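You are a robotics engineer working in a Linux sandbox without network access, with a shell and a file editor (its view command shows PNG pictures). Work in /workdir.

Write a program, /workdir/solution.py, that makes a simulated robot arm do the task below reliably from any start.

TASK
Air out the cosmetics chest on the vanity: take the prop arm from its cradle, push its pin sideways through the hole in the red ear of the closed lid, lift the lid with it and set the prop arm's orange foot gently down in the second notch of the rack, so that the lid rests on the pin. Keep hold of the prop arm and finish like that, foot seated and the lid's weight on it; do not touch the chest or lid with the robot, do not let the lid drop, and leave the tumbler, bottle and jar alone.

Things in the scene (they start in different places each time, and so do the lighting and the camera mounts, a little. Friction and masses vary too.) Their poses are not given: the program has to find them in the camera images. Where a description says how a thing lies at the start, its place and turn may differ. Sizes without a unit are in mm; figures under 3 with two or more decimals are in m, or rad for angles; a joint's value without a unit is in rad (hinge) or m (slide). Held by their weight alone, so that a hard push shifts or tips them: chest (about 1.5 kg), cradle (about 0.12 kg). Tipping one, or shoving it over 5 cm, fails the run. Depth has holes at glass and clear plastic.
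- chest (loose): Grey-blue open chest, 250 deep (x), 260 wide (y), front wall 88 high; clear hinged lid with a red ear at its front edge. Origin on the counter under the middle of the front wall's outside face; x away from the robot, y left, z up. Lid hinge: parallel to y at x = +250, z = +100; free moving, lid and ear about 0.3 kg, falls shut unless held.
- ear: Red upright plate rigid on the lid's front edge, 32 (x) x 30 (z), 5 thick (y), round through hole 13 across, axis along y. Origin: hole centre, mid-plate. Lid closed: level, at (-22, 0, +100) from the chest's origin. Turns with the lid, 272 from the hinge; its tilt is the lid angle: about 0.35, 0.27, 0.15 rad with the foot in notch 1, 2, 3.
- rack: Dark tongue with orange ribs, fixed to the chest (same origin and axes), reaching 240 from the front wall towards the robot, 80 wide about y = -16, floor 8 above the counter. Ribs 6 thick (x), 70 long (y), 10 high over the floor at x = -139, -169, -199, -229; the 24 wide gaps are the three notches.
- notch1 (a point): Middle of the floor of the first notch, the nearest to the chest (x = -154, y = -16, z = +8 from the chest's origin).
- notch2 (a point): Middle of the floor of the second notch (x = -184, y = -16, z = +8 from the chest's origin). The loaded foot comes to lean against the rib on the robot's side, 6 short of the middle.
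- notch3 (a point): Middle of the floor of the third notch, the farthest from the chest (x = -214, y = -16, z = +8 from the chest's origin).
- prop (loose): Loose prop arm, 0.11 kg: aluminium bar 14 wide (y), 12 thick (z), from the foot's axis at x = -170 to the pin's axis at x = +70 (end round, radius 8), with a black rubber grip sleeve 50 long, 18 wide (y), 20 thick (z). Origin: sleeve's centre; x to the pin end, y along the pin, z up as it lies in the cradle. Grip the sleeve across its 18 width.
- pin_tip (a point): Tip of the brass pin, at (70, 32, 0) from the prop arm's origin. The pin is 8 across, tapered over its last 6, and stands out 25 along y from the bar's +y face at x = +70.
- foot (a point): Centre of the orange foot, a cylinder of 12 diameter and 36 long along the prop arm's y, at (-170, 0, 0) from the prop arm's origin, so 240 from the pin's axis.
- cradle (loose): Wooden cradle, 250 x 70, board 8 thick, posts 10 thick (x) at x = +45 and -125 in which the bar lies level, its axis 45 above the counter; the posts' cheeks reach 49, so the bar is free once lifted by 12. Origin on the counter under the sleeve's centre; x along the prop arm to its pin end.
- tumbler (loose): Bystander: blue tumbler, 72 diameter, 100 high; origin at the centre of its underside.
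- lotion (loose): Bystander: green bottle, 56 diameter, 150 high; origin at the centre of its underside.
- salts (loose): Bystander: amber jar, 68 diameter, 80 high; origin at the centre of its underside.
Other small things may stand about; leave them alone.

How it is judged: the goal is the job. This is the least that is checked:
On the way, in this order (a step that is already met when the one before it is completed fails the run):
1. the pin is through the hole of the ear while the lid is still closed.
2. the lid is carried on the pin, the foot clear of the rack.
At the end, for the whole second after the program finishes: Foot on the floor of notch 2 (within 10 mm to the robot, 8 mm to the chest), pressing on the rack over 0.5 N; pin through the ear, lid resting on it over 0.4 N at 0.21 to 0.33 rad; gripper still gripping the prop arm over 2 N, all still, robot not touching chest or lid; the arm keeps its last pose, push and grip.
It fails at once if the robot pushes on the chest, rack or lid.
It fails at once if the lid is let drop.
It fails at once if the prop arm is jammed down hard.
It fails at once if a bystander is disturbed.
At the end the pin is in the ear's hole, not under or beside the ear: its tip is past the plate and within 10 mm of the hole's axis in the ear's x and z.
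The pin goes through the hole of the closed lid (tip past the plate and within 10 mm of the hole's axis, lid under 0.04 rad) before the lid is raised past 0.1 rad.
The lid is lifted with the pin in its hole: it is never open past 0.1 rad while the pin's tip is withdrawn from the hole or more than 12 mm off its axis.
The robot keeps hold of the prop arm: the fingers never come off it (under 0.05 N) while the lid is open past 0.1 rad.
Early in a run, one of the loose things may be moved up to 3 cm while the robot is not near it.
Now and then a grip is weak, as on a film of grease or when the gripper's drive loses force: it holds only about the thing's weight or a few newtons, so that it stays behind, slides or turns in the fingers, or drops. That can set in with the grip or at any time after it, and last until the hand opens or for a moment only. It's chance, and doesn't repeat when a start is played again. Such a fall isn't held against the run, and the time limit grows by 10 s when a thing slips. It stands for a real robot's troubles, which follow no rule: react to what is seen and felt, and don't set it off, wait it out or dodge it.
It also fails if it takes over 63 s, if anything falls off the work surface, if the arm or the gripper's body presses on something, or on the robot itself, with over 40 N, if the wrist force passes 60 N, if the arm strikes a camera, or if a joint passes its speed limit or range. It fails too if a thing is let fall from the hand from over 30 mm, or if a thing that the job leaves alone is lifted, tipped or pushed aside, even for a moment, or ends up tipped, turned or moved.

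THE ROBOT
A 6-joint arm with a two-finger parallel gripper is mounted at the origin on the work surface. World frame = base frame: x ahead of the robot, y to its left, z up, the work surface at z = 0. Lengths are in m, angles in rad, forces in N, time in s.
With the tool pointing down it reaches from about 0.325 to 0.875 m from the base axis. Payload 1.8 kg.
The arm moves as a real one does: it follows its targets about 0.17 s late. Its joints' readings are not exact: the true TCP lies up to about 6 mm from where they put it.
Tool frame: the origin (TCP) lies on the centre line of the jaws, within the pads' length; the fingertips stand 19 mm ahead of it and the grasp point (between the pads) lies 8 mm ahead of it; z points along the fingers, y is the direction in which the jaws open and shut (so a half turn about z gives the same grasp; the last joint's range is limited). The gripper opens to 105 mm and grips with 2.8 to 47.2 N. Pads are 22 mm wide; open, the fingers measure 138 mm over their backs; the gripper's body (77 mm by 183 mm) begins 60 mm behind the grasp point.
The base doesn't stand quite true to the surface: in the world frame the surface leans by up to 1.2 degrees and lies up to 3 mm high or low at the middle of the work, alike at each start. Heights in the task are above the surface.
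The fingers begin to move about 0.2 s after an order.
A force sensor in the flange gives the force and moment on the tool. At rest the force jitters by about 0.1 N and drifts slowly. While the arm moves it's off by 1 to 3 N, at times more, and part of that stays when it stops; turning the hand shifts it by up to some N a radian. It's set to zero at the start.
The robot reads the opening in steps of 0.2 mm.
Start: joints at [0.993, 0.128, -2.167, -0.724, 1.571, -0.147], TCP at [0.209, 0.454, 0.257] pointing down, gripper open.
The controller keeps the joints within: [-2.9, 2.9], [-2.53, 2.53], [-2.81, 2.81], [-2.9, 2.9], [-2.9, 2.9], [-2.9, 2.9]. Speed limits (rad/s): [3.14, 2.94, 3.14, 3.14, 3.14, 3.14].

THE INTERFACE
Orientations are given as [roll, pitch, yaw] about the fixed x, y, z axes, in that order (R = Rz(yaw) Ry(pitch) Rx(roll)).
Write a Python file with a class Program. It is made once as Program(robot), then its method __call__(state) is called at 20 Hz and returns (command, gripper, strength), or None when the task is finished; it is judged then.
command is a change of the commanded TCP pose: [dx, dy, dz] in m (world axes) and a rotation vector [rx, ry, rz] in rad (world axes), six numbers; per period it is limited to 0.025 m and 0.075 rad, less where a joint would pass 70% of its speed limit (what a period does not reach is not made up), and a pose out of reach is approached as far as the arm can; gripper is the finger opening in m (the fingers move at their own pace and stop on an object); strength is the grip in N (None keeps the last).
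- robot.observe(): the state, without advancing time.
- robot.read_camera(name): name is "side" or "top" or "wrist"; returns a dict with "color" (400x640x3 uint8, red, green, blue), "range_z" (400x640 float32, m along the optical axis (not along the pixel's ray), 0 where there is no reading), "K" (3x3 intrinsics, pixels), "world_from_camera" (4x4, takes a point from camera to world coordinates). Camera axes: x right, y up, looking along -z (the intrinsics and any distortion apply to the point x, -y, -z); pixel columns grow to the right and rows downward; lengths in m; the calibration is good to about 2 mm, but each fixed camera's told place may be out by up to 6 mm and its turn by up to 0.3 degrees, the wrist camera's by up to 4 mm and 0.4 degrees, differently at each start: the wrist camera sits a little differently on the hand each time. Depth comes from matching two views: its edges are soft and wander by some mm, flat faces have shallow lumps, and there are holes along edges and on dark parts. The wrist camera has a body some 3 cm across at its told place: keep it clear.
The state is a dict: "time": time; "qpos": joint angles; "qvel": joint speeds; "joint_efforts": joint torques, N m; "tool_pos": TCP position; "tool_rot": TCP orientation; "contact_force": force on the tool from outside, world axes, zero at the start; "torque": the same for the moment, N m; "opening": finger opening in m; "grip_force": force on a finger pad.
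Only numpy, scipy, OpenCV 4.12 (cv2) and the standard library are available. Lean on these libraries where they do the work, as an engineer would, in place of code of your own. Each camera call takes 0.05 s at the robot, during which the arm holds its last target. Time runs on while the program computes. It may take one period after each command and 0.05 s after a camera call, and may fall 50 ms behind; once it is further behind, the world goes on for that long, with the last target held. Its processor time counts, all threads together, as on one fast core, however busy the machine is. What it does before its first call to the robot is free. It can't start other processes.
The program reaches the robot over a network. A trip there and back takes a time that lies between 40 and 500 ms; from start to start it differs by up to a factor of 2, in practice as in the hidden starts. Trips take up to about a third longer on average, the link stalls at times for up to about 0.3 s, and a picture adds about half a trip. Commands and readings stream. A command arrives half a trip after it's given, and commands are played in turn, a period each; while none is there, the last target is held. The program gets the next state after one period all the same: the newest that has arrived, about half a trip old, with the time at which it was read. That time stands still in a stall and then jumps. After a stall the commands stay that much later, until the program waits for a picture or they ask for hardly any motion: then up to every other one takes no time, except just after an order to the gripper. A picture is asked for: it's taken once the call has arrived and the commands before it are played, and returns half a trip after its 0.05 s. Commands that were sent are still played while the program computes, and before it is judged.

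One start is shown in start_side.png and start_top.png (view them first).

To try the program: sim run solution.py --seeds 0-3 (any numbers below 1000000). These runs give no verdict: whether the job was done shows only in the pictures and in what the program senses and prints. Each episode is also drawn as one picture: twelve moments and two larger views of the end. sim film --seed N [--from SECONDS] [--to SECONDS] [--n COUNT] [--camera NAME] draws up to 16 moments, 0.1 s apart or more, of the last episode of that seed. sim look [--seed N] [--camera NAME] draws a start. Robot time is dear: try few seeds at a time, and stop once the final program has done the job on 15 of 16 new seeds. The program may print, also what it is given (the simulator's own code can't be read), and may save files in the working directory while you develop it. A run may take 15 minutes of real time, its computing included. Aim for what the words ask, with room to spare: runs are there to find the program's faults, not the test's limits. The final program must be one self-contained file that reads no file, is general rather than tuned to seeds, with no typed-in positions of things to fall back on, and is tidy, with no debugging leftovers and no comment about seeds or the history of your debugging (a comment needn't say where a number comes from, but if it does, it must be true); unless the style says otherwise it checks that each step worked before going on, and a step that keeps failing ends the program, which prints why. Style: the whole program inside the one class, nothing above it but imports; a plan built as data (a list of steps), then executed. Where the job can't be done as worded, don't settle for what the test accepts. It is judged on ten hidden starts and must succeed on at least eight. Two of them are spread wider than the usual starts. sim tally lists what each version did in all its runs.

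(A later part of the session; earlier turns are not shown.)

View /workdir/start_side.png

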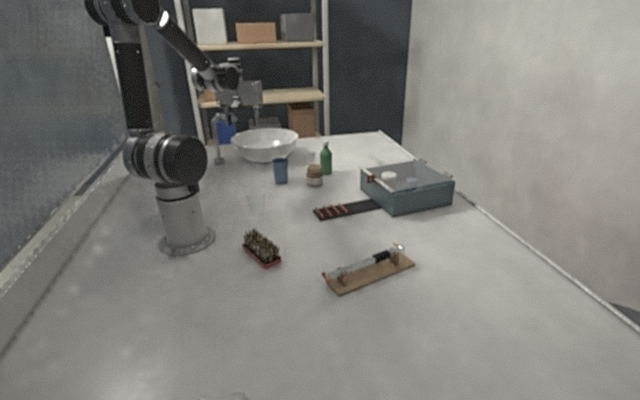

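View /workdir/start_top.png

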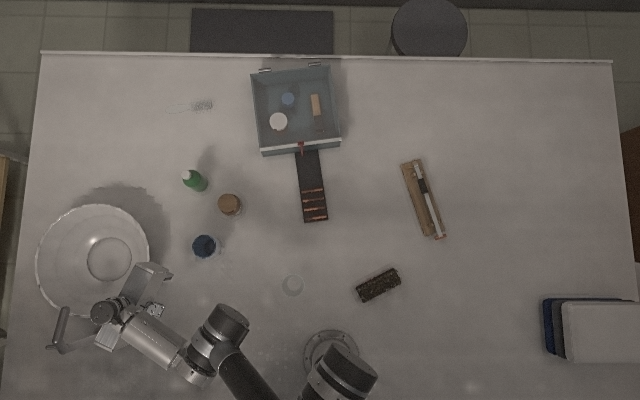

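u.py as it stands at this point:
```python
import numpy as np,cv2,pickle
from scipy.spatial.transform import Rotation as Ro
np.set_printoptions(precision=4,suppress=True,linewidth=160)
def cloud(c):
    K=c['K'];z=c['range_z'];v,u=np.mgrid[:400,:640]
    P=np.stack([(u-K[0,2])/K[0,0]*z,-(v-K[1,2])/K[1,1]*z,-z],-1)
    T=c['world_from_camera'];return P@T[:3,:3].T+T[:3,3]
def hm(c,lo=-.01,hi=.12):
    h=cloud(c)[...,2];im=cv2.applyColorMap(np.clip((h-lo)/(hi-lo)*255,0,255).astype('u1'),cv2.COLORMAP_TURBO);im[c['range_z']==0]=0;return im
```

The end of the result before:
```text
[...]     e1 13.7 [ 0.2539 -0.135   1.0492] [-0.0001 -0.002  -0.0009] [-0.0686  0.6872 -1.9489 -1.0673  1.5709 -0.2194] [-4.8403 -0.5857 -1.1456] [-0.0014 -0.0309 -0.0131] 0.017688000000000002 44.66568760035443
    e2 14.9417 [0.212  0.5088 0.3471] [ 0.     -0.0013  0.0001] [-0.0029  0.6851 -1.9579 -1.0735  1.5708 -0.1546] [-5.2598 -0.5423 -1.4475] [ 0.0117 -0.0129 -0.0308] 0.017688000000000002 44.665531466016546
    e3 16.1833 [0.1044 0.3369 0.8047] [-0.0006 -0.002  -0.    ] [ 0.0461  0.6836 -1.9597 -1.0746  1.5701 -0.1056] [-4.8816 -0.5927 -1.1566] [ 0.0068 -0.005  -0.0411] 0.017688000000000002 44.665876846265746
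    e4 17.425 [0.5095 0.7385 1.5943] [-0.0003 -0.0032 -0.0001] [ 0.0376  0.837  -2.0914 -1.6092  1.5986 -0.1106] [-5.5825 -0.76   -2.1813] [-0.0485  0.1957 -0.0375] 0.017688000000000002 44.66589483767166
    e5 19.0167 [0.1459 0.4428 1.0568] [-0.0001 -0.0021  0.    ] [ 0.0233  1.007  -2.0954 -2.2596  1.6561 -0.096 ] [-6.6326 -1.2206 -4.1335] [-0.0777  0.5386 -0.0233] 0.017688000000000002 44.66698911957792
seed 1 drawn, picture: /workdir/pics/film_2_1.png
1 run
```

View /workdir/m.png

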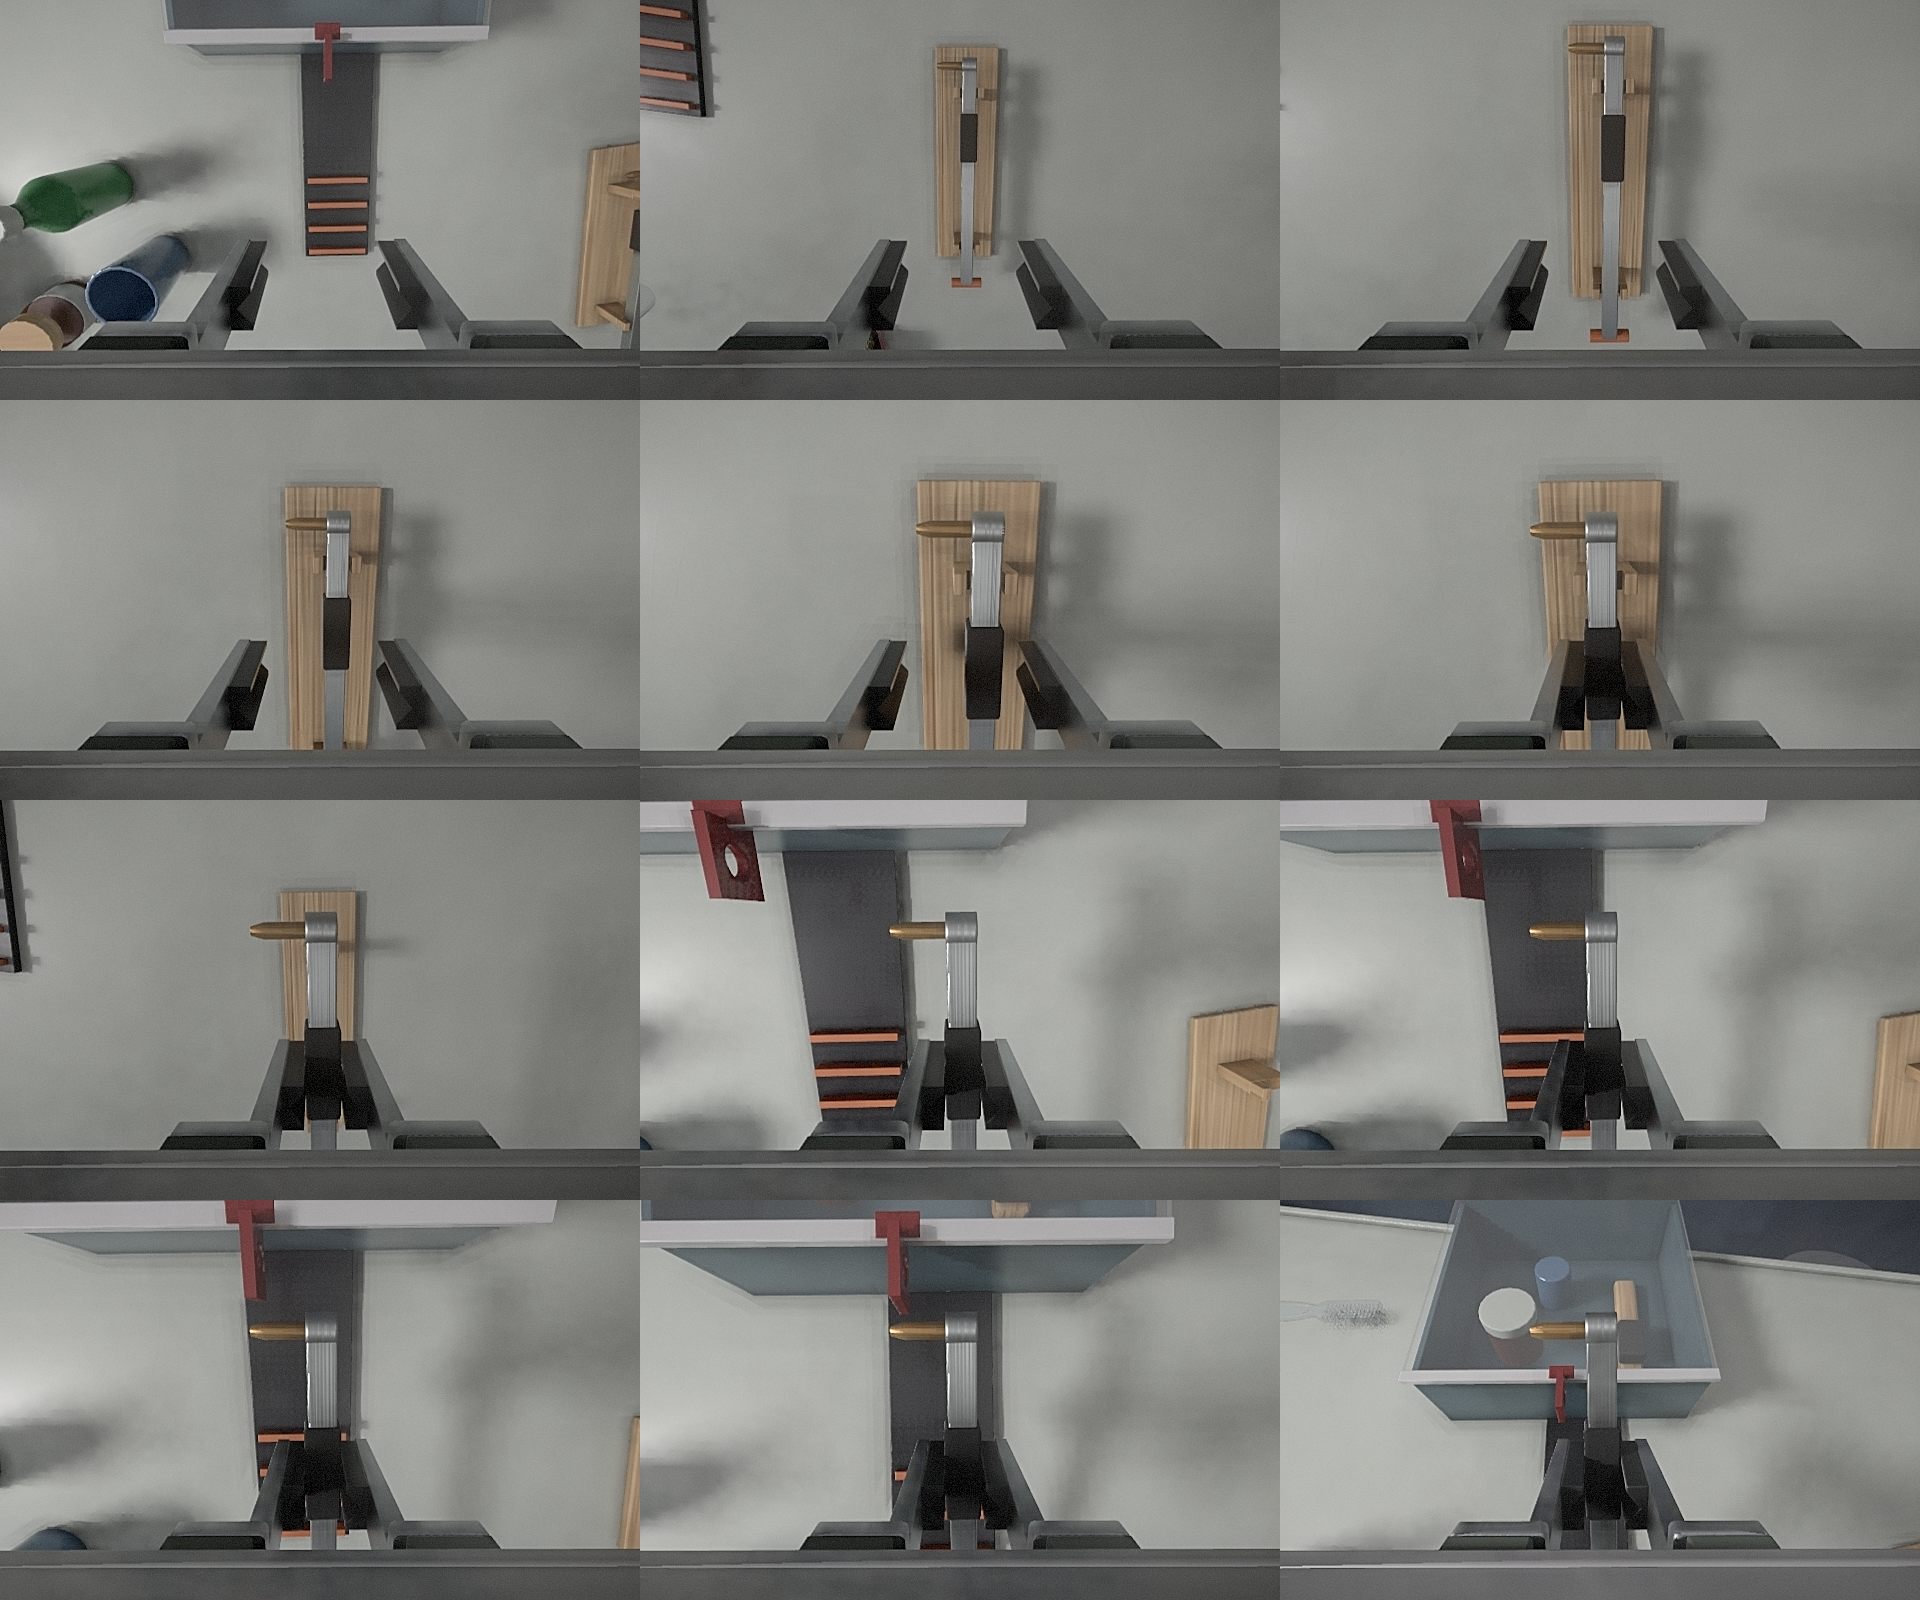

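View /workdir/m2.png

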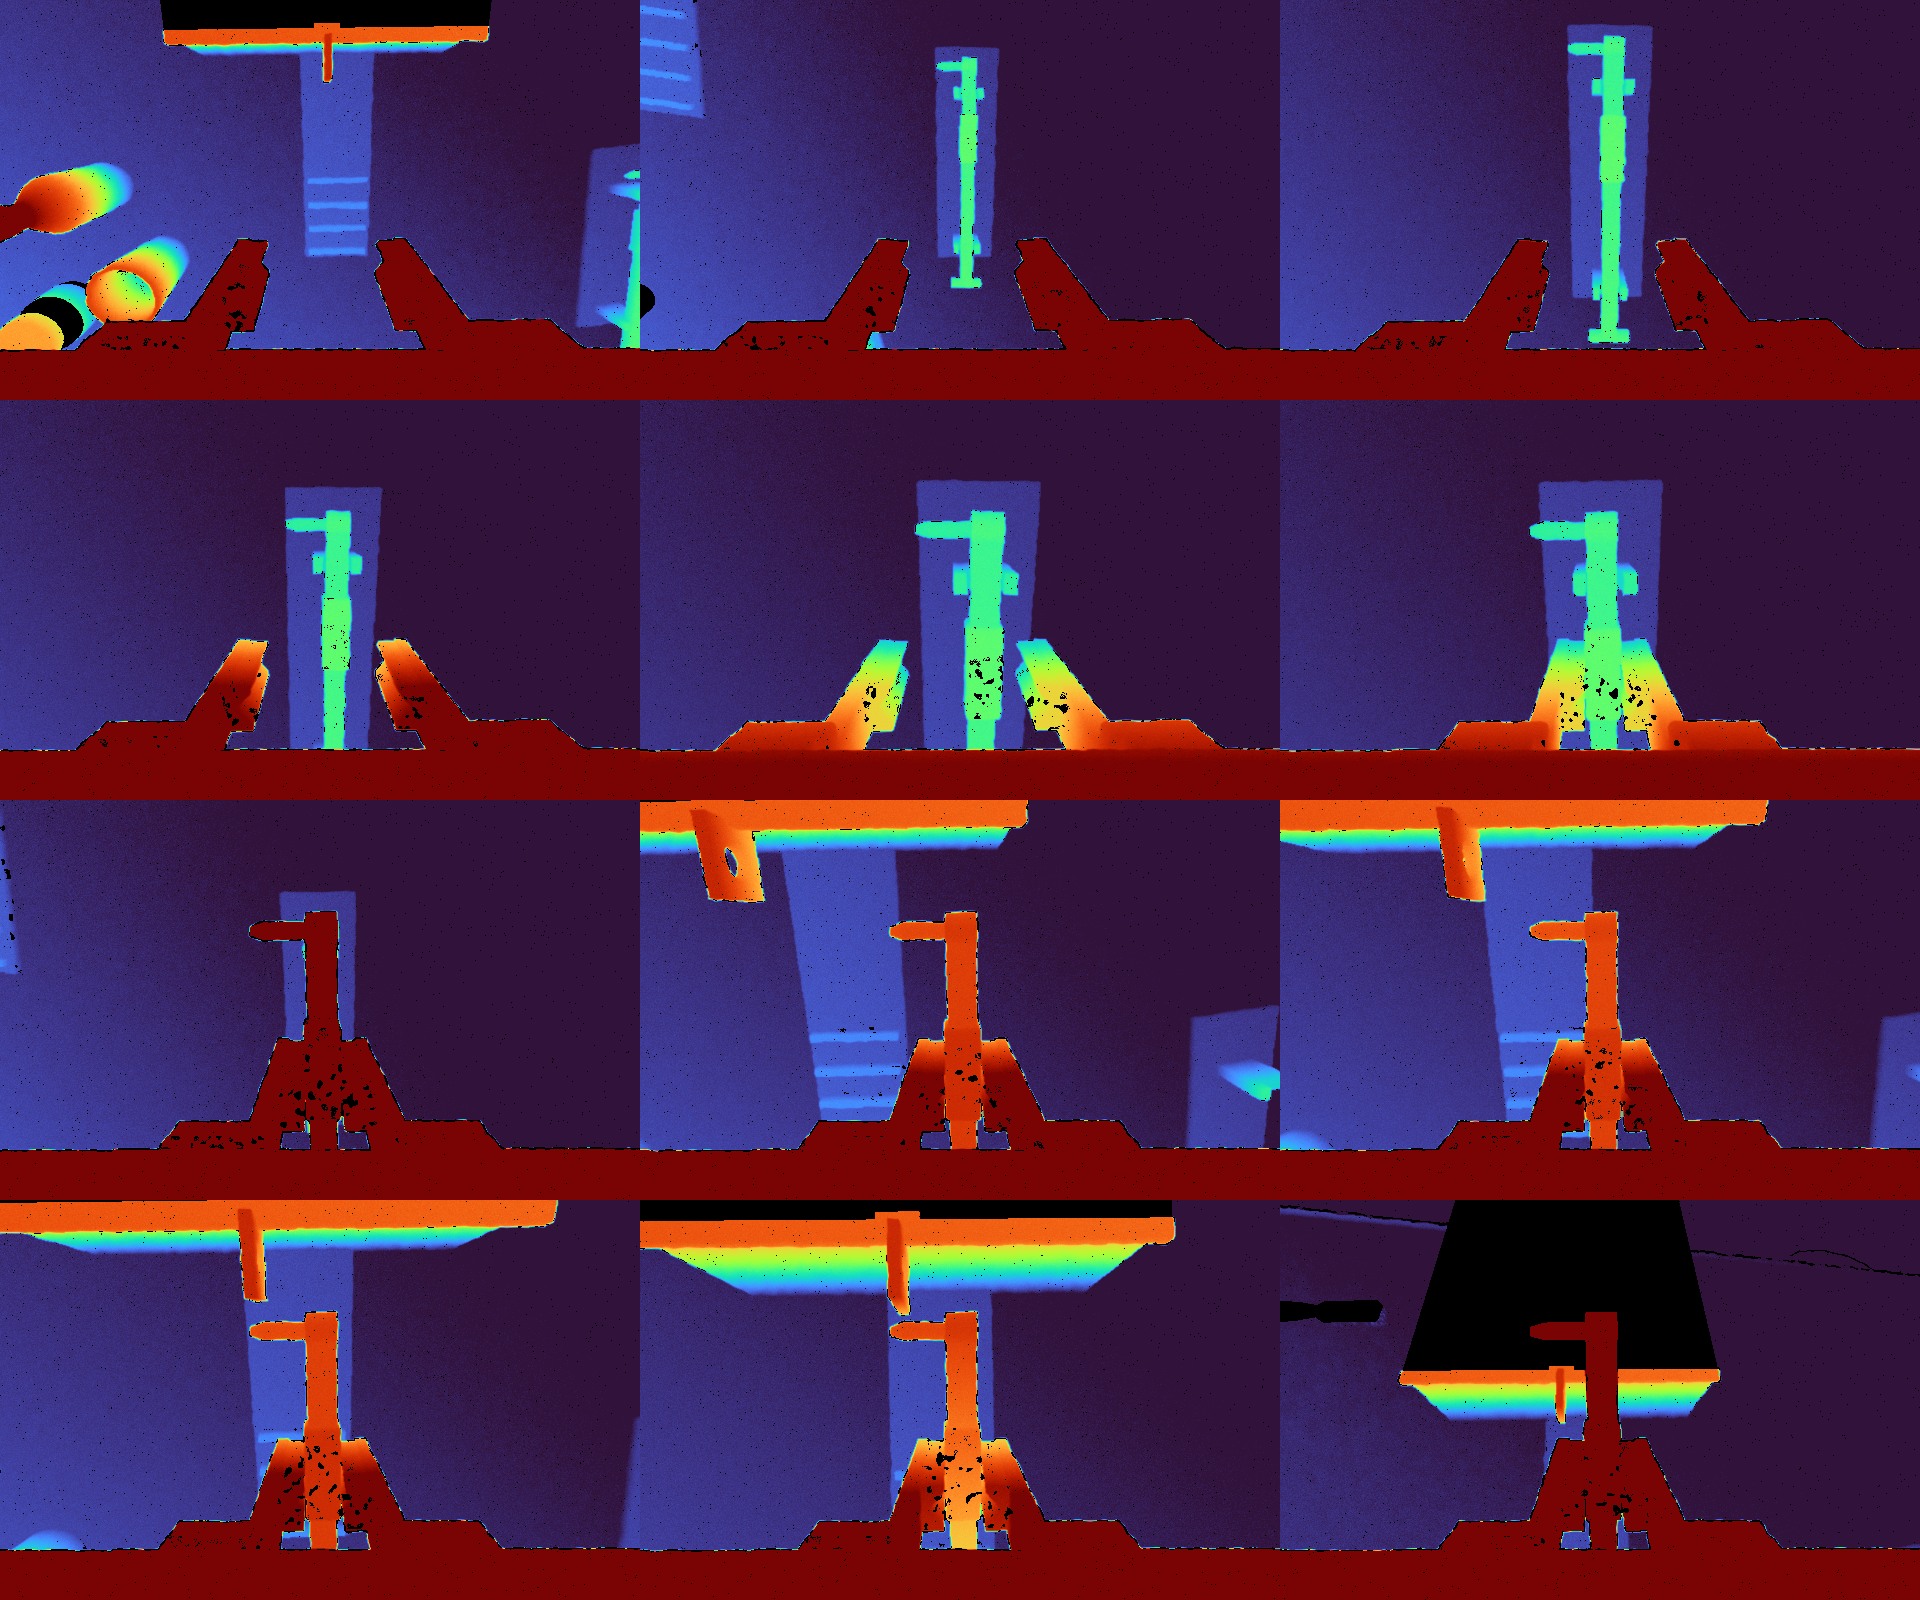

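```bash
cd /workdir; cat > a.py <<'E'
from u import *
D,L=pickle.load(open('d/p1.pkl','rb'))
def plane(c):
    P=cloud(c)[::4,::4].reshape(-1,3);P=P[abs(P[:,2])<.03]
    for i in range(6):
        A=np.c_[P[:,:2],np.ones(len(P))];w=np.linalg.lstsq(A,P[:,2])[0];r=P[:,2]-A@w;P=P[abs(r)<2.3*r.std()]
    return w,r.std()
ims=[]
for i,c in enumerate(D):
    w,sd=plane(c);P=cloud(c);h=P[...,2]-P[...,:2]@w[:2]-w[2]
    ims.append(cv2.applyColorMap(np.clip(h/.003*127+127,0,255).astype('u1'),cv2.COLORMAP_TURBO))
    hsv=cv2.cvtColor(c['color'],cv2.COLOR_RGB2HSV)
    red=((hsv[...,0]<6)|(hsv[...,0]>170))&(hsv[...,1]>100)&(h>.11)&(h<.13)
    print(i,w,round(sd,5),'z@',round(w@[.55,0,1],4),(np.linalg.inv(c['T'])@c['world_from_camera'])[:3,3])
    if red.sum()>50:
        Q=P[red];print('   ear',Q.mean(0),np.median(h[red]),np.percentile(Q[:,:2]@[np.cos(.16),np.sin(.16)],[1,99]))
    if 1<=i<=5:
        m=(h>.04)&(h<.06);print('   ',np.histogram(h[m],np.arange(.044,.06,.001))[0])
    Ti=np.linalg.inv(c['T']);Q=P@Ti[:3,:3].T+Ti[:3,3]
    if i>=5:print('   bar',[np.median(Q[v-4:v+4,314:328].reshape(-1,3),0) for v in(130,160,200,240,300,340)])
cv2.imwrite('m2.png',np.vstack([np.hstack(ims[i:i+3]) for i in (0,3,6,9)])[::2,::2])
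a=[D[5]['color'][90:350,220:420],D[9]['color'][:260,200:400],D[7]['color'][:260,20:220]]
cv2.imwrite('m.png',cv2.resize(np.hstack(a)[...,::-1],None,fx=3.2,fy=3.2,interpolation=cv2.INTER_CUBIC))
c=D[1];Ti=np.linalg.inv(c['T']);Q=cloud(c)@Ti[:3,:3].T+Ti[:3,3]
for v in (240,243,250,260,280,300,320,340,355,370,390):print(v,Q[v,250],Q[v,395])
E
python3 a.py
```

View /workdir/m.png

View /workdir/m2.png

View /workdir/pics/film_2_1.png

```text
0 [-0.0204  0.0121  0.004 ] 0.00071 z@ -0.0072 [ 0.0757 -0.0067 -0.1347]
   ear [0.6701 0.1587 0.107 ] 0.1148550579723238 [0.6706 0.7017]
1 [-0.0184  0.0149  0.004 ] 0.0007 z@ -0.0061 [ 0.0758 -0.0066 -0.1343]
    [ 88  93  96 131 206 375 935 677 213 189 339 189  25   2   1]
2 [-0.0185  0.0149  0.0041] 0.00063 z@ -0.006 [ 0.0759 -0.0065 -0.1343]
    [ 121  144  190  250  389  639 1847 1383  296  309  745  420   49    1    2]
3 [-0.0188  0.0146  0.0042] 0.0006 z@ -0.0061 [ 0.0757 -0.0065 -0.1341]
    [  65   81  130  238  371  478 1463 1130  308  316  954  563   44    1    4]
4 [-0.0185  0.0147  0.0041] 0.00058 z@ -0.0061 [ 0.0758 -0.0066 -0.1342]
    [ 176  198  259  446  722  772 1861 1518  615  614 1701  950  154  126  106]
5 [-0.0185  0.0147  0.0041] 0.00058 z@ -0.0061 [ 0.0758 -0.0066 -0.1342]
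    [ 147  158  245  441  678  645 1761 1527  550  561 1642 1059  142   83  101]
   bar [array([ 0.0671, -0.004 ,  0.0013]), array([ 0.0539, -0.0041,  0.0031]), array([ 0.0352, -0.0038,  0.0029]), array([ 0.017 , -0.004 , -0.0014]), array([-0.0153, -0.0036, -0.002 ]), array([-0.0421, -0.0033,  0.0016])]
6 [-0.0186  0.0147  0.0041] 0.00064 z@ -0.0061 [ 0.0758 -0.0066 -0.1342]
   bar [array([ 0.0671, -0.004 ,  0.0012]), array([ 0.0538, -0.0039,  0.003 ]), array([ 0.0351, -0.0038,  0.0028]), array([ 0.0169, -0.004 , -0.0015]), array([-0.0151, -0.0038, -0.002 ]), array([-0.0426, -0.0034,  0.0018])]
7 [-0.0255  0.01    0.008 ] 0.00152 z@ -0.006 [ 0.0758 -0.0066 -0.1343]
   ear [0.6957 0.1468 0.1063] 0.11487970825040385 [0.6913 0.723 ]
   bar [array([ 0.0671, -0.004 ,  0.0012]), array([ 0.0539, -0.0039,  0.0029]), array([ 0.0352, -0.0038,  0.0026]), array([ 0.0169, -0.0038, -0.0015]), array([-0.0152, -0.0038, -0.0021]), array([-0.0424, -0.0034,  0.0016])]
8 [-0.0202  0.0129  0.0042] 0.00062 z@ -0.0069 [ 0.0757 -0.0066 -0.1332]
   ear [0.6908 0.1456 0.1065] 0.11460585864991285 [0.6019 0.7229]
   bar [array([ 0.067 , -0.004 ,  0.0022]), array([ 0.0535, -0.0039,  0.004 ]), array([ 0.0348, -0.0038,  0.0037]), array([ 0.0167, -0.0038, -0.0005]), array([-0.0156, -0.0036, -0.001 ]), array([-0.0426, -0.0034,  0.0025])]
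9 [-0.0203  0.0126  0.0042] 0.00059 z@ -0.007 [ 0.0758 -0.0066 -0.1342]
   ear [0.6914 0.1471 0.1066] 0.11480730954038938 [0.6029 0.723 ]
   bar [array([ 0.0673, -0.004 ,  0.0013]), array([ 0.0539, -0.0039,  0.0029]), array([ 0.0351, -0.0038,  0.0029]), array([ 0.0169, -0.004 , -0.0016]), array([-0.0154, -0.0036, -0.0018]), array([-0.0422, -0.0034,  0.0017])]
10 [-0.0198  0.0115  0.0035] 0.00061 z@ -0.0075 [ 0.076  -0.007  -0.1348]
   ear [0.6913 0.1472 0.1059] 0.1147022151379172 [0.6165 0.7237]
   bar [array([ 0.0675, -0.0044,  0.0007]), array([ 0.0541, -0.0045,  0.0024]), array([ 0.0355, -0.0042,  0.0023]), array([ 0.0174, -0.0044, -0.002 ]), array([-0.0147, -0.0047, -0.0024]), array([-0.0418, -0.0037,  0.0012])]
11 [-0.0198  0.0092  0.0027] 0.00063 z@ -0.0082 [ 0.0757 -0.0066 -0.1342]
   ear [0.6924 0.1477 0.1047] 0.1148158233253038 [0.6911 0.723 ]
   bar [array([ 0.0671, -0.0042,  0.0014]), array([ 0.0535, -0.0039,  0.0032]), array([ 0.035 , -0.0038,  0.0029]), array([ 0.0167, -0.0038, -0.0014]), array([-0.0147, -0.0043, -0.0021]), array([-0.0424, -0.0034,  0.0016])]
240 [ 0.0758 -0.0066 -0.1343] [0.0065 0.0376 0.0211]
243 [ 0.0082 -0.0403  0.0135] [0.0078 0.0359 0.0144]
250 [ 0.0076 -0.039   0.0065] [0.008  0.0336 0.0055]
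260 [ 0.0079 -0.0367 -0.0047] [ 0.0081  0.0309 -0.0052]
280 [ 0.0078 -0.0332 -0.022 ] [ 0.0067  0.0272 -0.0202]
300 [-0.0057 -0.0352 -0.0162] [-0.0064  0.0294 -0.0153]
320 [-0.0093 -0.0336 -0.025 ] [-0.0103  0.0276 -0.0238]
340 [-0.2424 -0.0989  0.231 ] [-0.246   0.1101  0.235 ]
355 [ 0.0194 -0.0219 -0.0745] [ 0.0189  0.0128 -0.0739]
370 [ 0.0204 -0.0208 -0.0799] [ 0.0197  0.0114 -0.0792]
390 [ 0.0204 -0.0198 -0.0849] [ 0.0189  0.0104 -0.0835]
```

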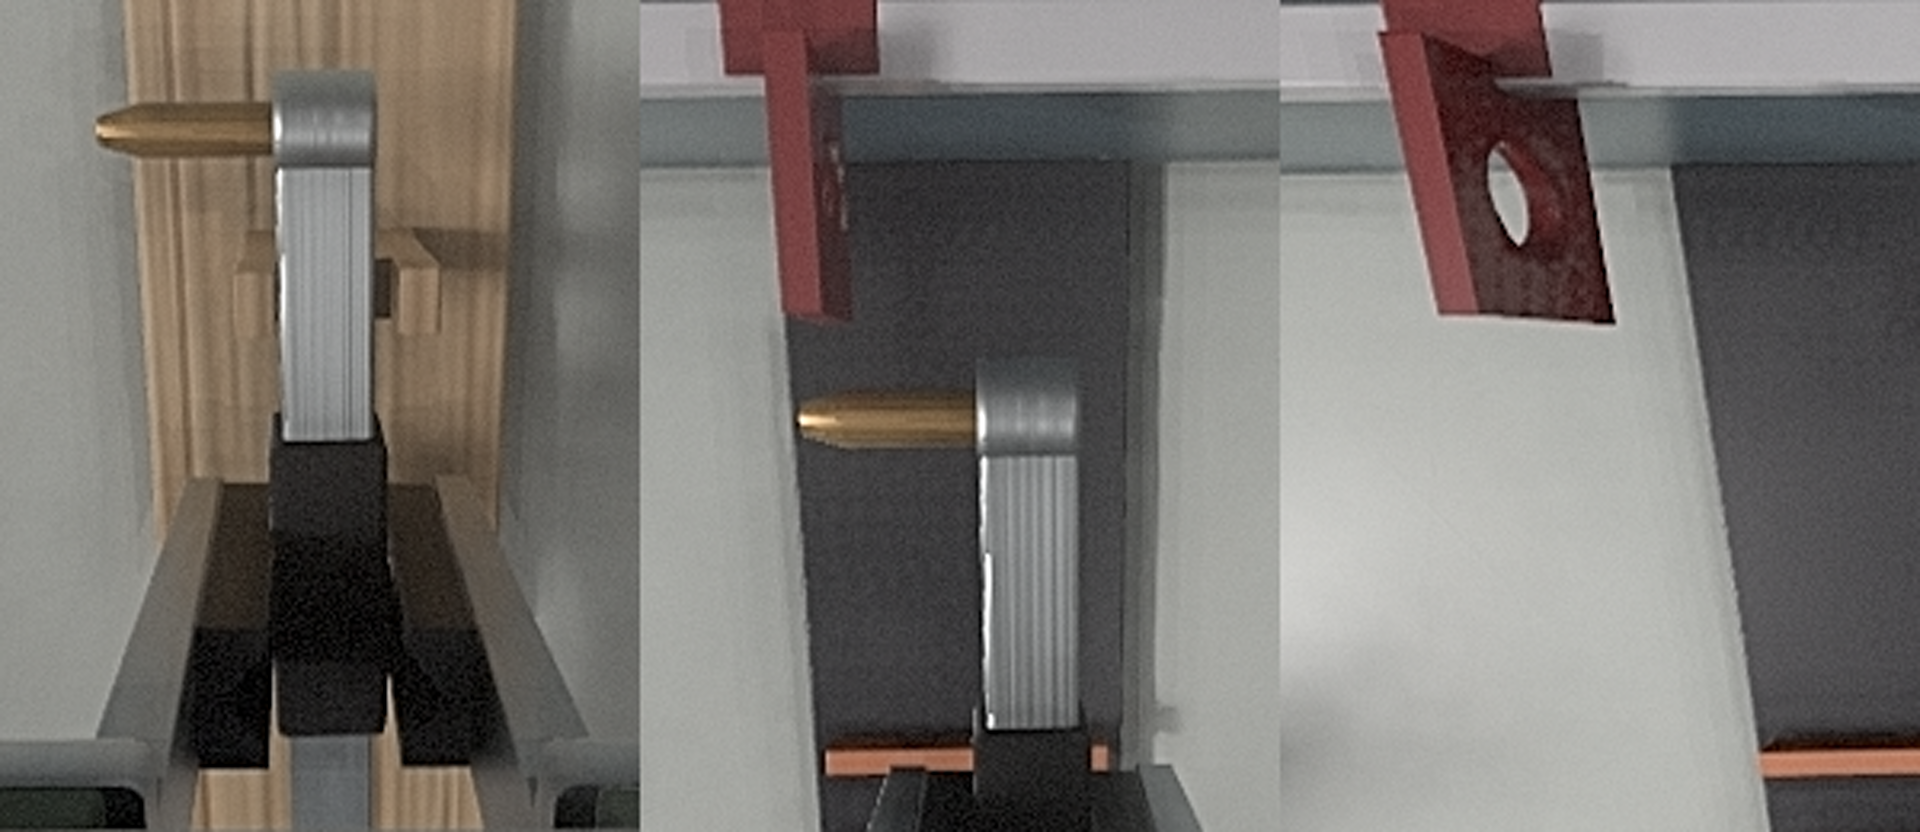

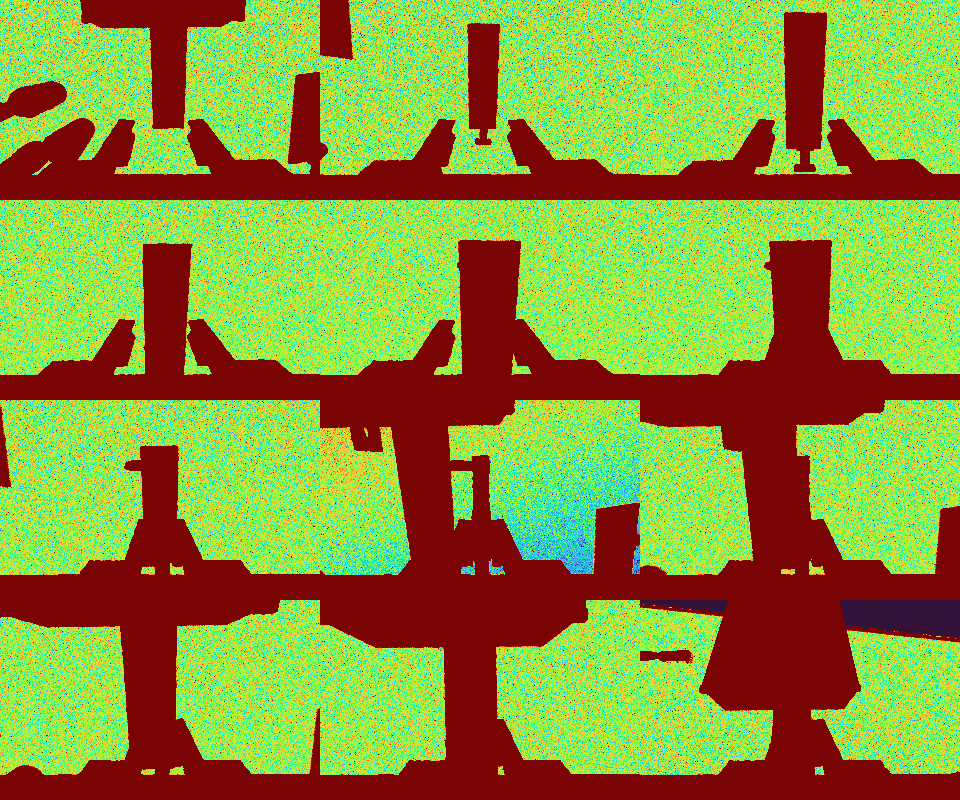

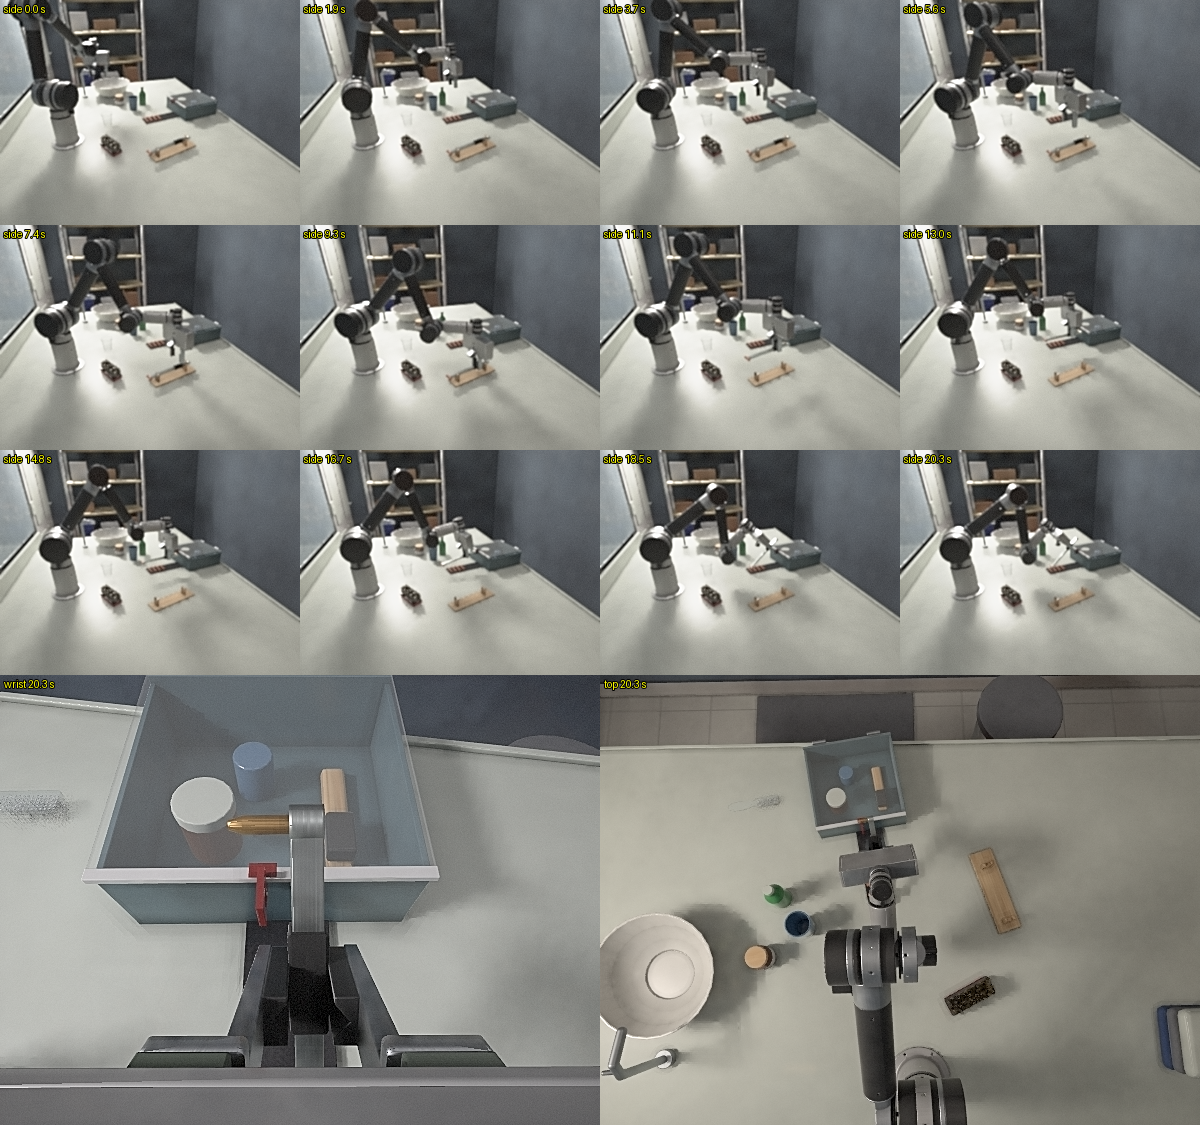

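```bash
cd /workdir; cat > a.py <<'E'
from u import *
D,L=pickle.load(open('d/p1.pkl','rb'))
q=np.array([s['qpos'] for s,c in L]);p=np.array([s['tool_pos'] for s,c in L]);R=Ro.from_euler('xyz',[s['tool_rot'] for s,c in L]).as_matrix()
for sg in ((1,1),(1,-1),(-1,1),(-1,-1)):
    a=q[:,1];b=a+sg[0]*q[:,2];c=b+sg[1]*q[:,3]
    A=np.c_[np.ones(len(q)),np.cos(a),np.sin(a),np.cos(b),np.sin(b),np.cos(c),np.sin(c)]
    w,r,*_=np.linalg.lstsq(A,p[:,2]);print(sg,w,r, 'j4 z',(A[:,:5]@w[:5])[[0,200,-1]],c[[0,-1]])
for s,c in L[225:300]:print(round(s['time'],3),(s['tool_pos']-c[:3,3])*1e3,s['contact_force'],s['torque'])
T=pickle.load(open('d/p0.pkl','rb'))['top']
for n,c,pts in(('top',T,[(283,143),(298,198),(292,160),(407,178),(426,230),(414,200),(400,180),(350,200),(298,191),(298,192)]),('w',D[9],[(250,60),(261,70),(280,131),(280,137),(255,131),(285,238),(320,180),(320,260),(290,100),(400,10),(450,150)]),('w5',D[5],[(280,131),(280,137),(280,124),(280,100),(350,100)])):
    h=cv2.cvtColor(c['color'],cv2.COLOR_RGB2HSV)
    for u,v in pts:print(n,u,v,c['color'][v,u],h[v,u])
for i in(0,11):
  P=cloud(D[i]);h=P[...,2]+.0202*P[...,0]-.0125*P[...,1]-.004
  x=P[...,:2]@[np.cos(.16),np.sin(.16)]-(.6706,.6911)[i>0]-.038
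  print(np.c_[x[:,390],h[:,390]][(range(22,56,2),range(164,226,3))[i>0]].T*1e3)
E
python3 a.py
```

```text
(1, 1) [ 0.2899  0.1634 -0.9566  0.5613 -0.3624  0.052   0.2565] [0.0004] j4 z [0.399  0.3004 0.1498] [-2.7628 -3.3486]
(1, -1) [-0.7313  1.1733 -0.126   0.1895 -0.1917 -0.1975  0.2   ] [0.0004] j4 z [0.5017 0.3238 0.0469] [-1.3153  1.1703]
(-1, 1) [ 0.2792  0.3937  0.      0.3213 -0.0001  0.2037 -0.1993] [0.] j4 z [0.4564 0.2919 0.1686] [1.5729 0.8437]
(-1, -1) [-0.7618  0.3751 -0.0039 -0.5756  0.7138  0.2781  0.066 ] [0.0006] j4 z [0.5256 0.3515 0.0379] [3.0205 5.3626]
12.217 [ -8.6716 -53.311   16.4608] [-3.652  -1.5716 -0.0895] [-0.0671 -0.0156 -0.0026]
12.267 [ -9.4772 -59.4799  19.4413] [-4.1786 -0.9163 -1.2681] [-0.0503 -0.0151 -0.0167]
12.317 [-10.2163 -64.5032  21.6481] [-4.2347 -2.0195 -1.3203] [-0.0368 -0.0039 -0.005 ]
12.367 [-10.8462 -68.3867  22.9813] [-4.651  -1.8118 -1.194 ] [-0.0436 -0.0149 -0.0127]
12.417 [-11.316  -71.1278  23.6355] [-4.8943 -2.0084  0.3504] [-0.0294 -0.0186 -0.0163]
12.467 [-11.5673 -72.718   23.8791] [-4.7604 -0.813  -0.2334] [-0.022  -0.0238 -0.013 ]
12.517 [-11.5848 -73.1892  23.8477] [-5.3041 -0.7968  0.8382] [-0.0026 -0.0127 -0.0172]
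12.558 [-12.0086 -75.2794  24.1965] [-3.8234 -1.043  -0.467 ] [-0.0109 -0.0135 -0.0183]
12.617 [-11.4461 -70.5939  22.7284] [-3.5665 -0.9131 -0.1746] [ 0.0121 -0.038  -0.0089]
12.667 [-12.116  -67.3127  20.9822] [-3.736  -1.0849  0.4886] [ 0.0123 -0.0468 -0.0149]
12.717 [-13.2259 -62.8441  18.4848] [-5.8596 -1.6602  0.1292] [ 0.0385  0.0064 -0.0246]
12.767 [-13.376  -57.4709  16.298 ] [-5.5793 -1.491  -0.5301] [ 0.0402  0.0009 -0.0258]
12.817 [-12.2631 -51.2213  14.7219] [-3.9852 -0.448  -0.9565] [ 0.0386 -0.0197 -0.0259]
12.867 [-10.6116 -43.89    13.1677] [-3.8933 -0.5738 -1.5694] [ 0.0407 -0.0289 -0.0282]
12.917 [ -8.769  -35.4436  11.32  ] [-3.9003 -0.0579 -0.0006] [ 0.0474 -0.0272 -0.034 ]
12.958 [ -7.123  -27.5262   9.5444] [-4.0104  0.3578 -0.2596] [ 0.0723 -0.0469 -0.0381]
13.017 [ -4.8765 -16.5627   7.0542] [-4.9843 -0.6547 -1.0171] [ 0.0659 -0.0415 -0.025 ]
13.067 [-3.4497 -9.3676  5.3902] [-4.6042  0.1149 -1.1638] [ 0.064  -0.0317 -0.0329]
13.117 [-2.2356 -4.4319  4.3134] [-4.5348  0.5823 -0.8898] [ 0.0723 -0.0383 -0.0178]
13.158 [-1.4548 -2.0254  3.664 ] [-5.2364 -0.2064 -0.9524] [ 0.0507 -0.0246 -0.0342]
13.217 [-0.7192 -0.4131  3.0144] [-4.2854 -0.8335 -0.4922] [ 0.0322 -0.0188 -0.0199]
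13.267 [-0.3814 -0.0036  2.5703] [-4.4994 -0.0395 -1.1198] [ 0.0072 -0.0235 -0.0145]
13.317 [-0.1499  0.0576  2.2597] [-4.7398 -0.3397 -0.8069] [ 0.004  -0.0272 -0.0141]
13.367 [0.0261 0.0326 2.0428] [-4.3992 -0.5682 -0.6231] [-0.0055 -0.0235 -0.0325]
13.417 [0.1301 0.0312 1.8467] [-4.8388 -0.7076 -0.8879] [ 0.0061 -0.0254 -0.0207]
13.458 [0.1834 0.0248 1.6818] [-4.4869 -0.5667 -0.7866] [ 0.0077 -0.0414 -0.0269]
13.517 [0.2186 0.0259 1.4777] [-4.8294 -0.2308 -0.586 ] [-0.0034 -0.022  -0.0254]
13.567 [ 0.2259 -0.1373  1.3172] [-4.6514 -0.7959 -0.7562] [-0.018  -0.0127 -0.0183]
13.75 [ 0.4442 -1.2559  1.0141] [-4.7559 -0.6037 -0.796 ] [-0.0099 -0.0294 -0.019 ]
13.8 [ 0.8913 -4.2431  0.9531] [-4.6697 -0.4122 -0.8578] [-0.0095 -0.0229 -0.028 ]
13.85 [ 1.5959 -8.5591  0.961 ] [-4.6502 -0.7182 -1.3299] [-0.021  -0.0266 -0.0179]
13.9 [  2.4019 -13.14     0.9961] [-4.7437 -0.6737 -1.0944] [-0.0209 -0.0187 -0.0139]
13.95 [  3.2876 -17.3958   1.0774] [-5.1105 -1.0051 -1.1311] [-0.0317 -0.0164 -0.0224]
14.0 [  4.1472 -20.574    1.1815] [-4.5596 -1.426  -0.9973] [-0.0364 -0.0192 -0.0306]
14.05 [  4.8711 -22.1619   1.3343] [-4.4871 -1.5149 -0.6565] [-0.0265 -0.0302 -0.0217]
14.092 [  5.4105 -22.7056   1.4803] [-4.6654 -0.9777 -0.75  ] [-0.0371 -0.0177 -0.0214]
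14.15 [  5.5775 -19.5094   1.6689] [-3.9911 -0.9663 -0.9038] [-0.0082 -0.0127 -0.0299]
14.2 [  5.4174 -15.1179   1.8323] [-4.3012 -0.6364 -0.3963] [ 0.018  -0.0119 -0.0323]
14.25 [ 5.0043 -9.9568  1.9241] [-4.3932 -0.9259  0.2946] [ 0.0287 -0.0688 -0.0429]
14.3 [ 3.8979 -5.58    1.4468] [-4.687  -0.4822 -1.0515] [ 0.055  -0.014  -0.0157]
14.35 [ 2.6204 -2.4357  0.7476] [-4.8592 -0.4955 -0.9016] [ 0.0502 -0.0129 -0.0331]
14.4 [ 1.637  -0.5909  0.172 ] [-4.9453 -0.2586 -0.9438] [ 0.0319 -0.0025 -0.0352]
14.45 [ 1.0413  0.245  -0.1971] [-5.4756 -0.3342 -1.204 ] [ 0.0137 -0.004  -0.0196]
14.5 [ 0.6511  0.4997 -0.4706] [-4.9985 -0.2071 -1.6127] [-0.0002 -0.0019 -0.0292]
14.55 [ 0.4197  0.5128 -0.6353] [-4.8298 -0.6376 -1.2642] [ 0.0071 -0.0259 -0.0192]
14.6 [ 0.2493  0.5102 -0.7693] [-4.5635 -0.5814 -1.2539] [ 0.0194 -0.0208 -0.0146]
14.65 [ 0.089   0.5067 -0.8917] [-4.6293 -0.9985 -0.9813] [-0.0054 -0.0135 -0.0082]
14.692 [-0.0043  0.5164 -0.9507] [-4.6089 -0.8717 -1.3859] [-0.0146 -0.0218 -0.0171]
14.75 [-0.12    0.514  -1.0433] [-4.4461 -0.8969 -1.1539] [-0.0025 -0.0212 -0.0175]
14.8 [-0.1775  0.5087 -1.0125] [-4.834  -0.4689 -1.4924] [ 0.0023 -0.0125 -0.0308]
14.992 [ 0.6066 -0.3199  0.8526] [-4.6316 -0.4944 -0.9325] [-0.0027 -0.0212 -0.0184]
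15.042 [ 1.0165 -2.5603  1.0639] [-4.5696 -0.783  -1.0999] [-0.008  -0.0207 -0.02  ]
15.092 [ 1.5574 -5.9017  1.1686] [-4.7634 -0.9628 -0.9479] [-0.0054 -0.0285 -0.0088]
15.142 [ 2.1807 -9.9065  1.1866] [-4.6578 -1.5478 -1.1369] [-0.0748 -0.0262 -0.0207]
15.192 [  2.7433 -13.4228   1.1683] [-4.883  -1.4631 -1.6483] [-0.0541 -0.0233 -0.0319]
15.242 [  3.1885 -15.8887   1.1898] [-4.4755 -0.9376 -1.5333] [-0.0335 -0.0152 -0.0327]
15.292 [  3.4606 -16.9868   1.2543] [-4.996  -0.9442 -1.3693] [-0.0261 -0.0119 -0.0201]
15.342 [  3.3214 -16.6801   1.1817] [-4.4377 -1.4031 -1.4857] [-0.0291 -0.0265 -0.0246]
15.392 [  2.6857 -14.7973   0.9431] [-4.5751 -1.0734 -0.8434] [ 0.0018 -0.0109 -0.0315]
15.442 [  1.9822 -11.4074   0.8014] [-4.5385 -1.0529 -0.4336] [ 0.0111 -0.019  -0.0155]
15.492 [ 1.3823 -7.4622  0.8043] [-4.6932 -0.8342 -1.0882] [ 0.0055 -0.0016 -0.0306]
15.542 [ 0.8458 -4.1491  0.8032] [-4.9568 -0.4292 -1.2782] [ 0.0337 -0.0218 -0.0282]
15.592 [ 0.4769 -1.7469  0.8046] [-5.1026 -0.5185 -1.4367] [ 0.0207 -0.0151 -0.0365]
15.642 [ 0.2482 -0.3783  0.8188] [-5.1896 -0.6938 -1.3604] [ 0.0248  0.0032 -0.014 ]
15.692 [0.1353 0.2688 0.8126] [-4.5893 -0.6584 -1.4148] [ 0.0263 -0.0165 -0.0318]
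15.742 [0.088  0.4638 0.7934] [-4.9484 -0.5153 -1.2374] [ 0.0053 -0.0086 -0.0277]
15.792 [0.1053 0.4918 0.812 ] [-4.685  -0.898  -1.1517] [ 0.001  -0.0174 -0.0199]
15.842 [0.0915 0.444  0.7884] [-4.9327 -1.0415 -1.2668] [ 0.0008 -0.011  -0.0331]
15.892 [0.1112 0.3535 0.8137] [-5.1051 -0.6917 -1.4814] [-0.0001 -0.0098 -0.0286]
15.942 [0.0976 0.3346 0.7944] [-4.8775 -0.8245 -1.0301] [ 0.0016 -0.0194 -0.0311]
15.992 [0.106  0.3465 0.8096] [-4.8359 -0.9812 -1.2274] [ 0.0012 -0.021  -0.0271]
16.042 [0.097  0.3471 0.803 ] [-5.1726 -0.6932 -1.4642] [-0.004  -0.0091 -0.0171]
16.233 [0.0971 0.3355 1.311 ] [-5.0947 -0.8359 -1.1455] [ 0.0054 -0.0117 -0.032 ]
16.283 [0.0295 0.349  2.6158] [-5.0024 -1.0338 -1.427 ] [ 0.0013 -0.0277 -0.0307]
16.333 [-0.0372  0.3341  4.5882] [-5.1879 -0.7941 -1.4753] [-0.0026  0.0007 -0.0264]
top 283 143 [94 75 74] [ 2 54 94]
top 298 198 [66 41 30] [  9 139  66]
top 292 160 [47 44 43] [ 8 22 47]
top 407 178 [34 29 25] [13 68 34]
top 426 230 [106  81  66] [ 11  96 106]
top 414 200 [137 131 120] [ 19  32 137]
top 400 180 [139 116  89] [ 16  92 139]
top 350 200 [149 147 135] [ 26  24 149]
top 298 191 [146 112  96] [ 10  87 146]
top 298 192 [86 56 43] [  9 127  86]
w 250 60 [118  65  65] [  0 115 118]
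w 261 70 [54 35 35] [ 0 90 54]
w 280 131 [143 117  85] [ 17 103 143]
w 280 137 [94 77 57] [ 16 100  94]
w 255 131 [252 216 170] [ 17  83 252]
w 285 238 [156 114  97] [  9  96 156]
w 320 180 [132 134 134] [ 90   4 134]
w 320 260 [10  9  9] [ 0 26 10]
w 290 100 [60 58 59] [165   9  60]
w 400 10 [169 166 167] [170   5 169]
w 450 150 [152 153 149] [ 38   7 153]
w5 280 131 [134 109  79] [ 16 105 134]
w5 280 137 [97 78 56] [ 16 108  97]
w5 280 124 [98 81 59] [ 17 101  98]
w5 280 100 [134 112  91] [ 15  82 134]
w5 350 100 [142 121  98] [ 16  79 142]
[[-61.8996 -61.8996 -61.8996  -0.8001  -2.2206  -3.725   -5.2734  -6.6555  -8.3303  -9.2537  -2.675   -1.6597  -1.9994  -2.5268  -2.5723  -2.921   -3.5851]
 [368.8421 368.8421 368.8421 101.8546 101.8599 102.2301 102.805  102.5869 103.7835 101.2036  59.2357  44.7242  36.8182  29.4594  18.7478   9.131    0.7972]]
[[-127.8773 -127.8773   -0.3919   -3.3588   -5.9969   -7.7133   -3.8142    1.0523    0.028     0.1554   -0.2487   -0.0254   -0.0607    0.2488    0.0881
    -1.2594   -0.7652   -0.8177   -1.905    -4.2041   -8.0652]
 [ 312.3605  312.3605  101.675   101.9037  101.6246   99.7522   87.672    73.2718   69.4171   63.1905   57.7742   50.8629   44.2035   36.5208   29.5388
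    24.9462   15.8807    7.6958    1.6775   -1.5304   -0.7588]]
```

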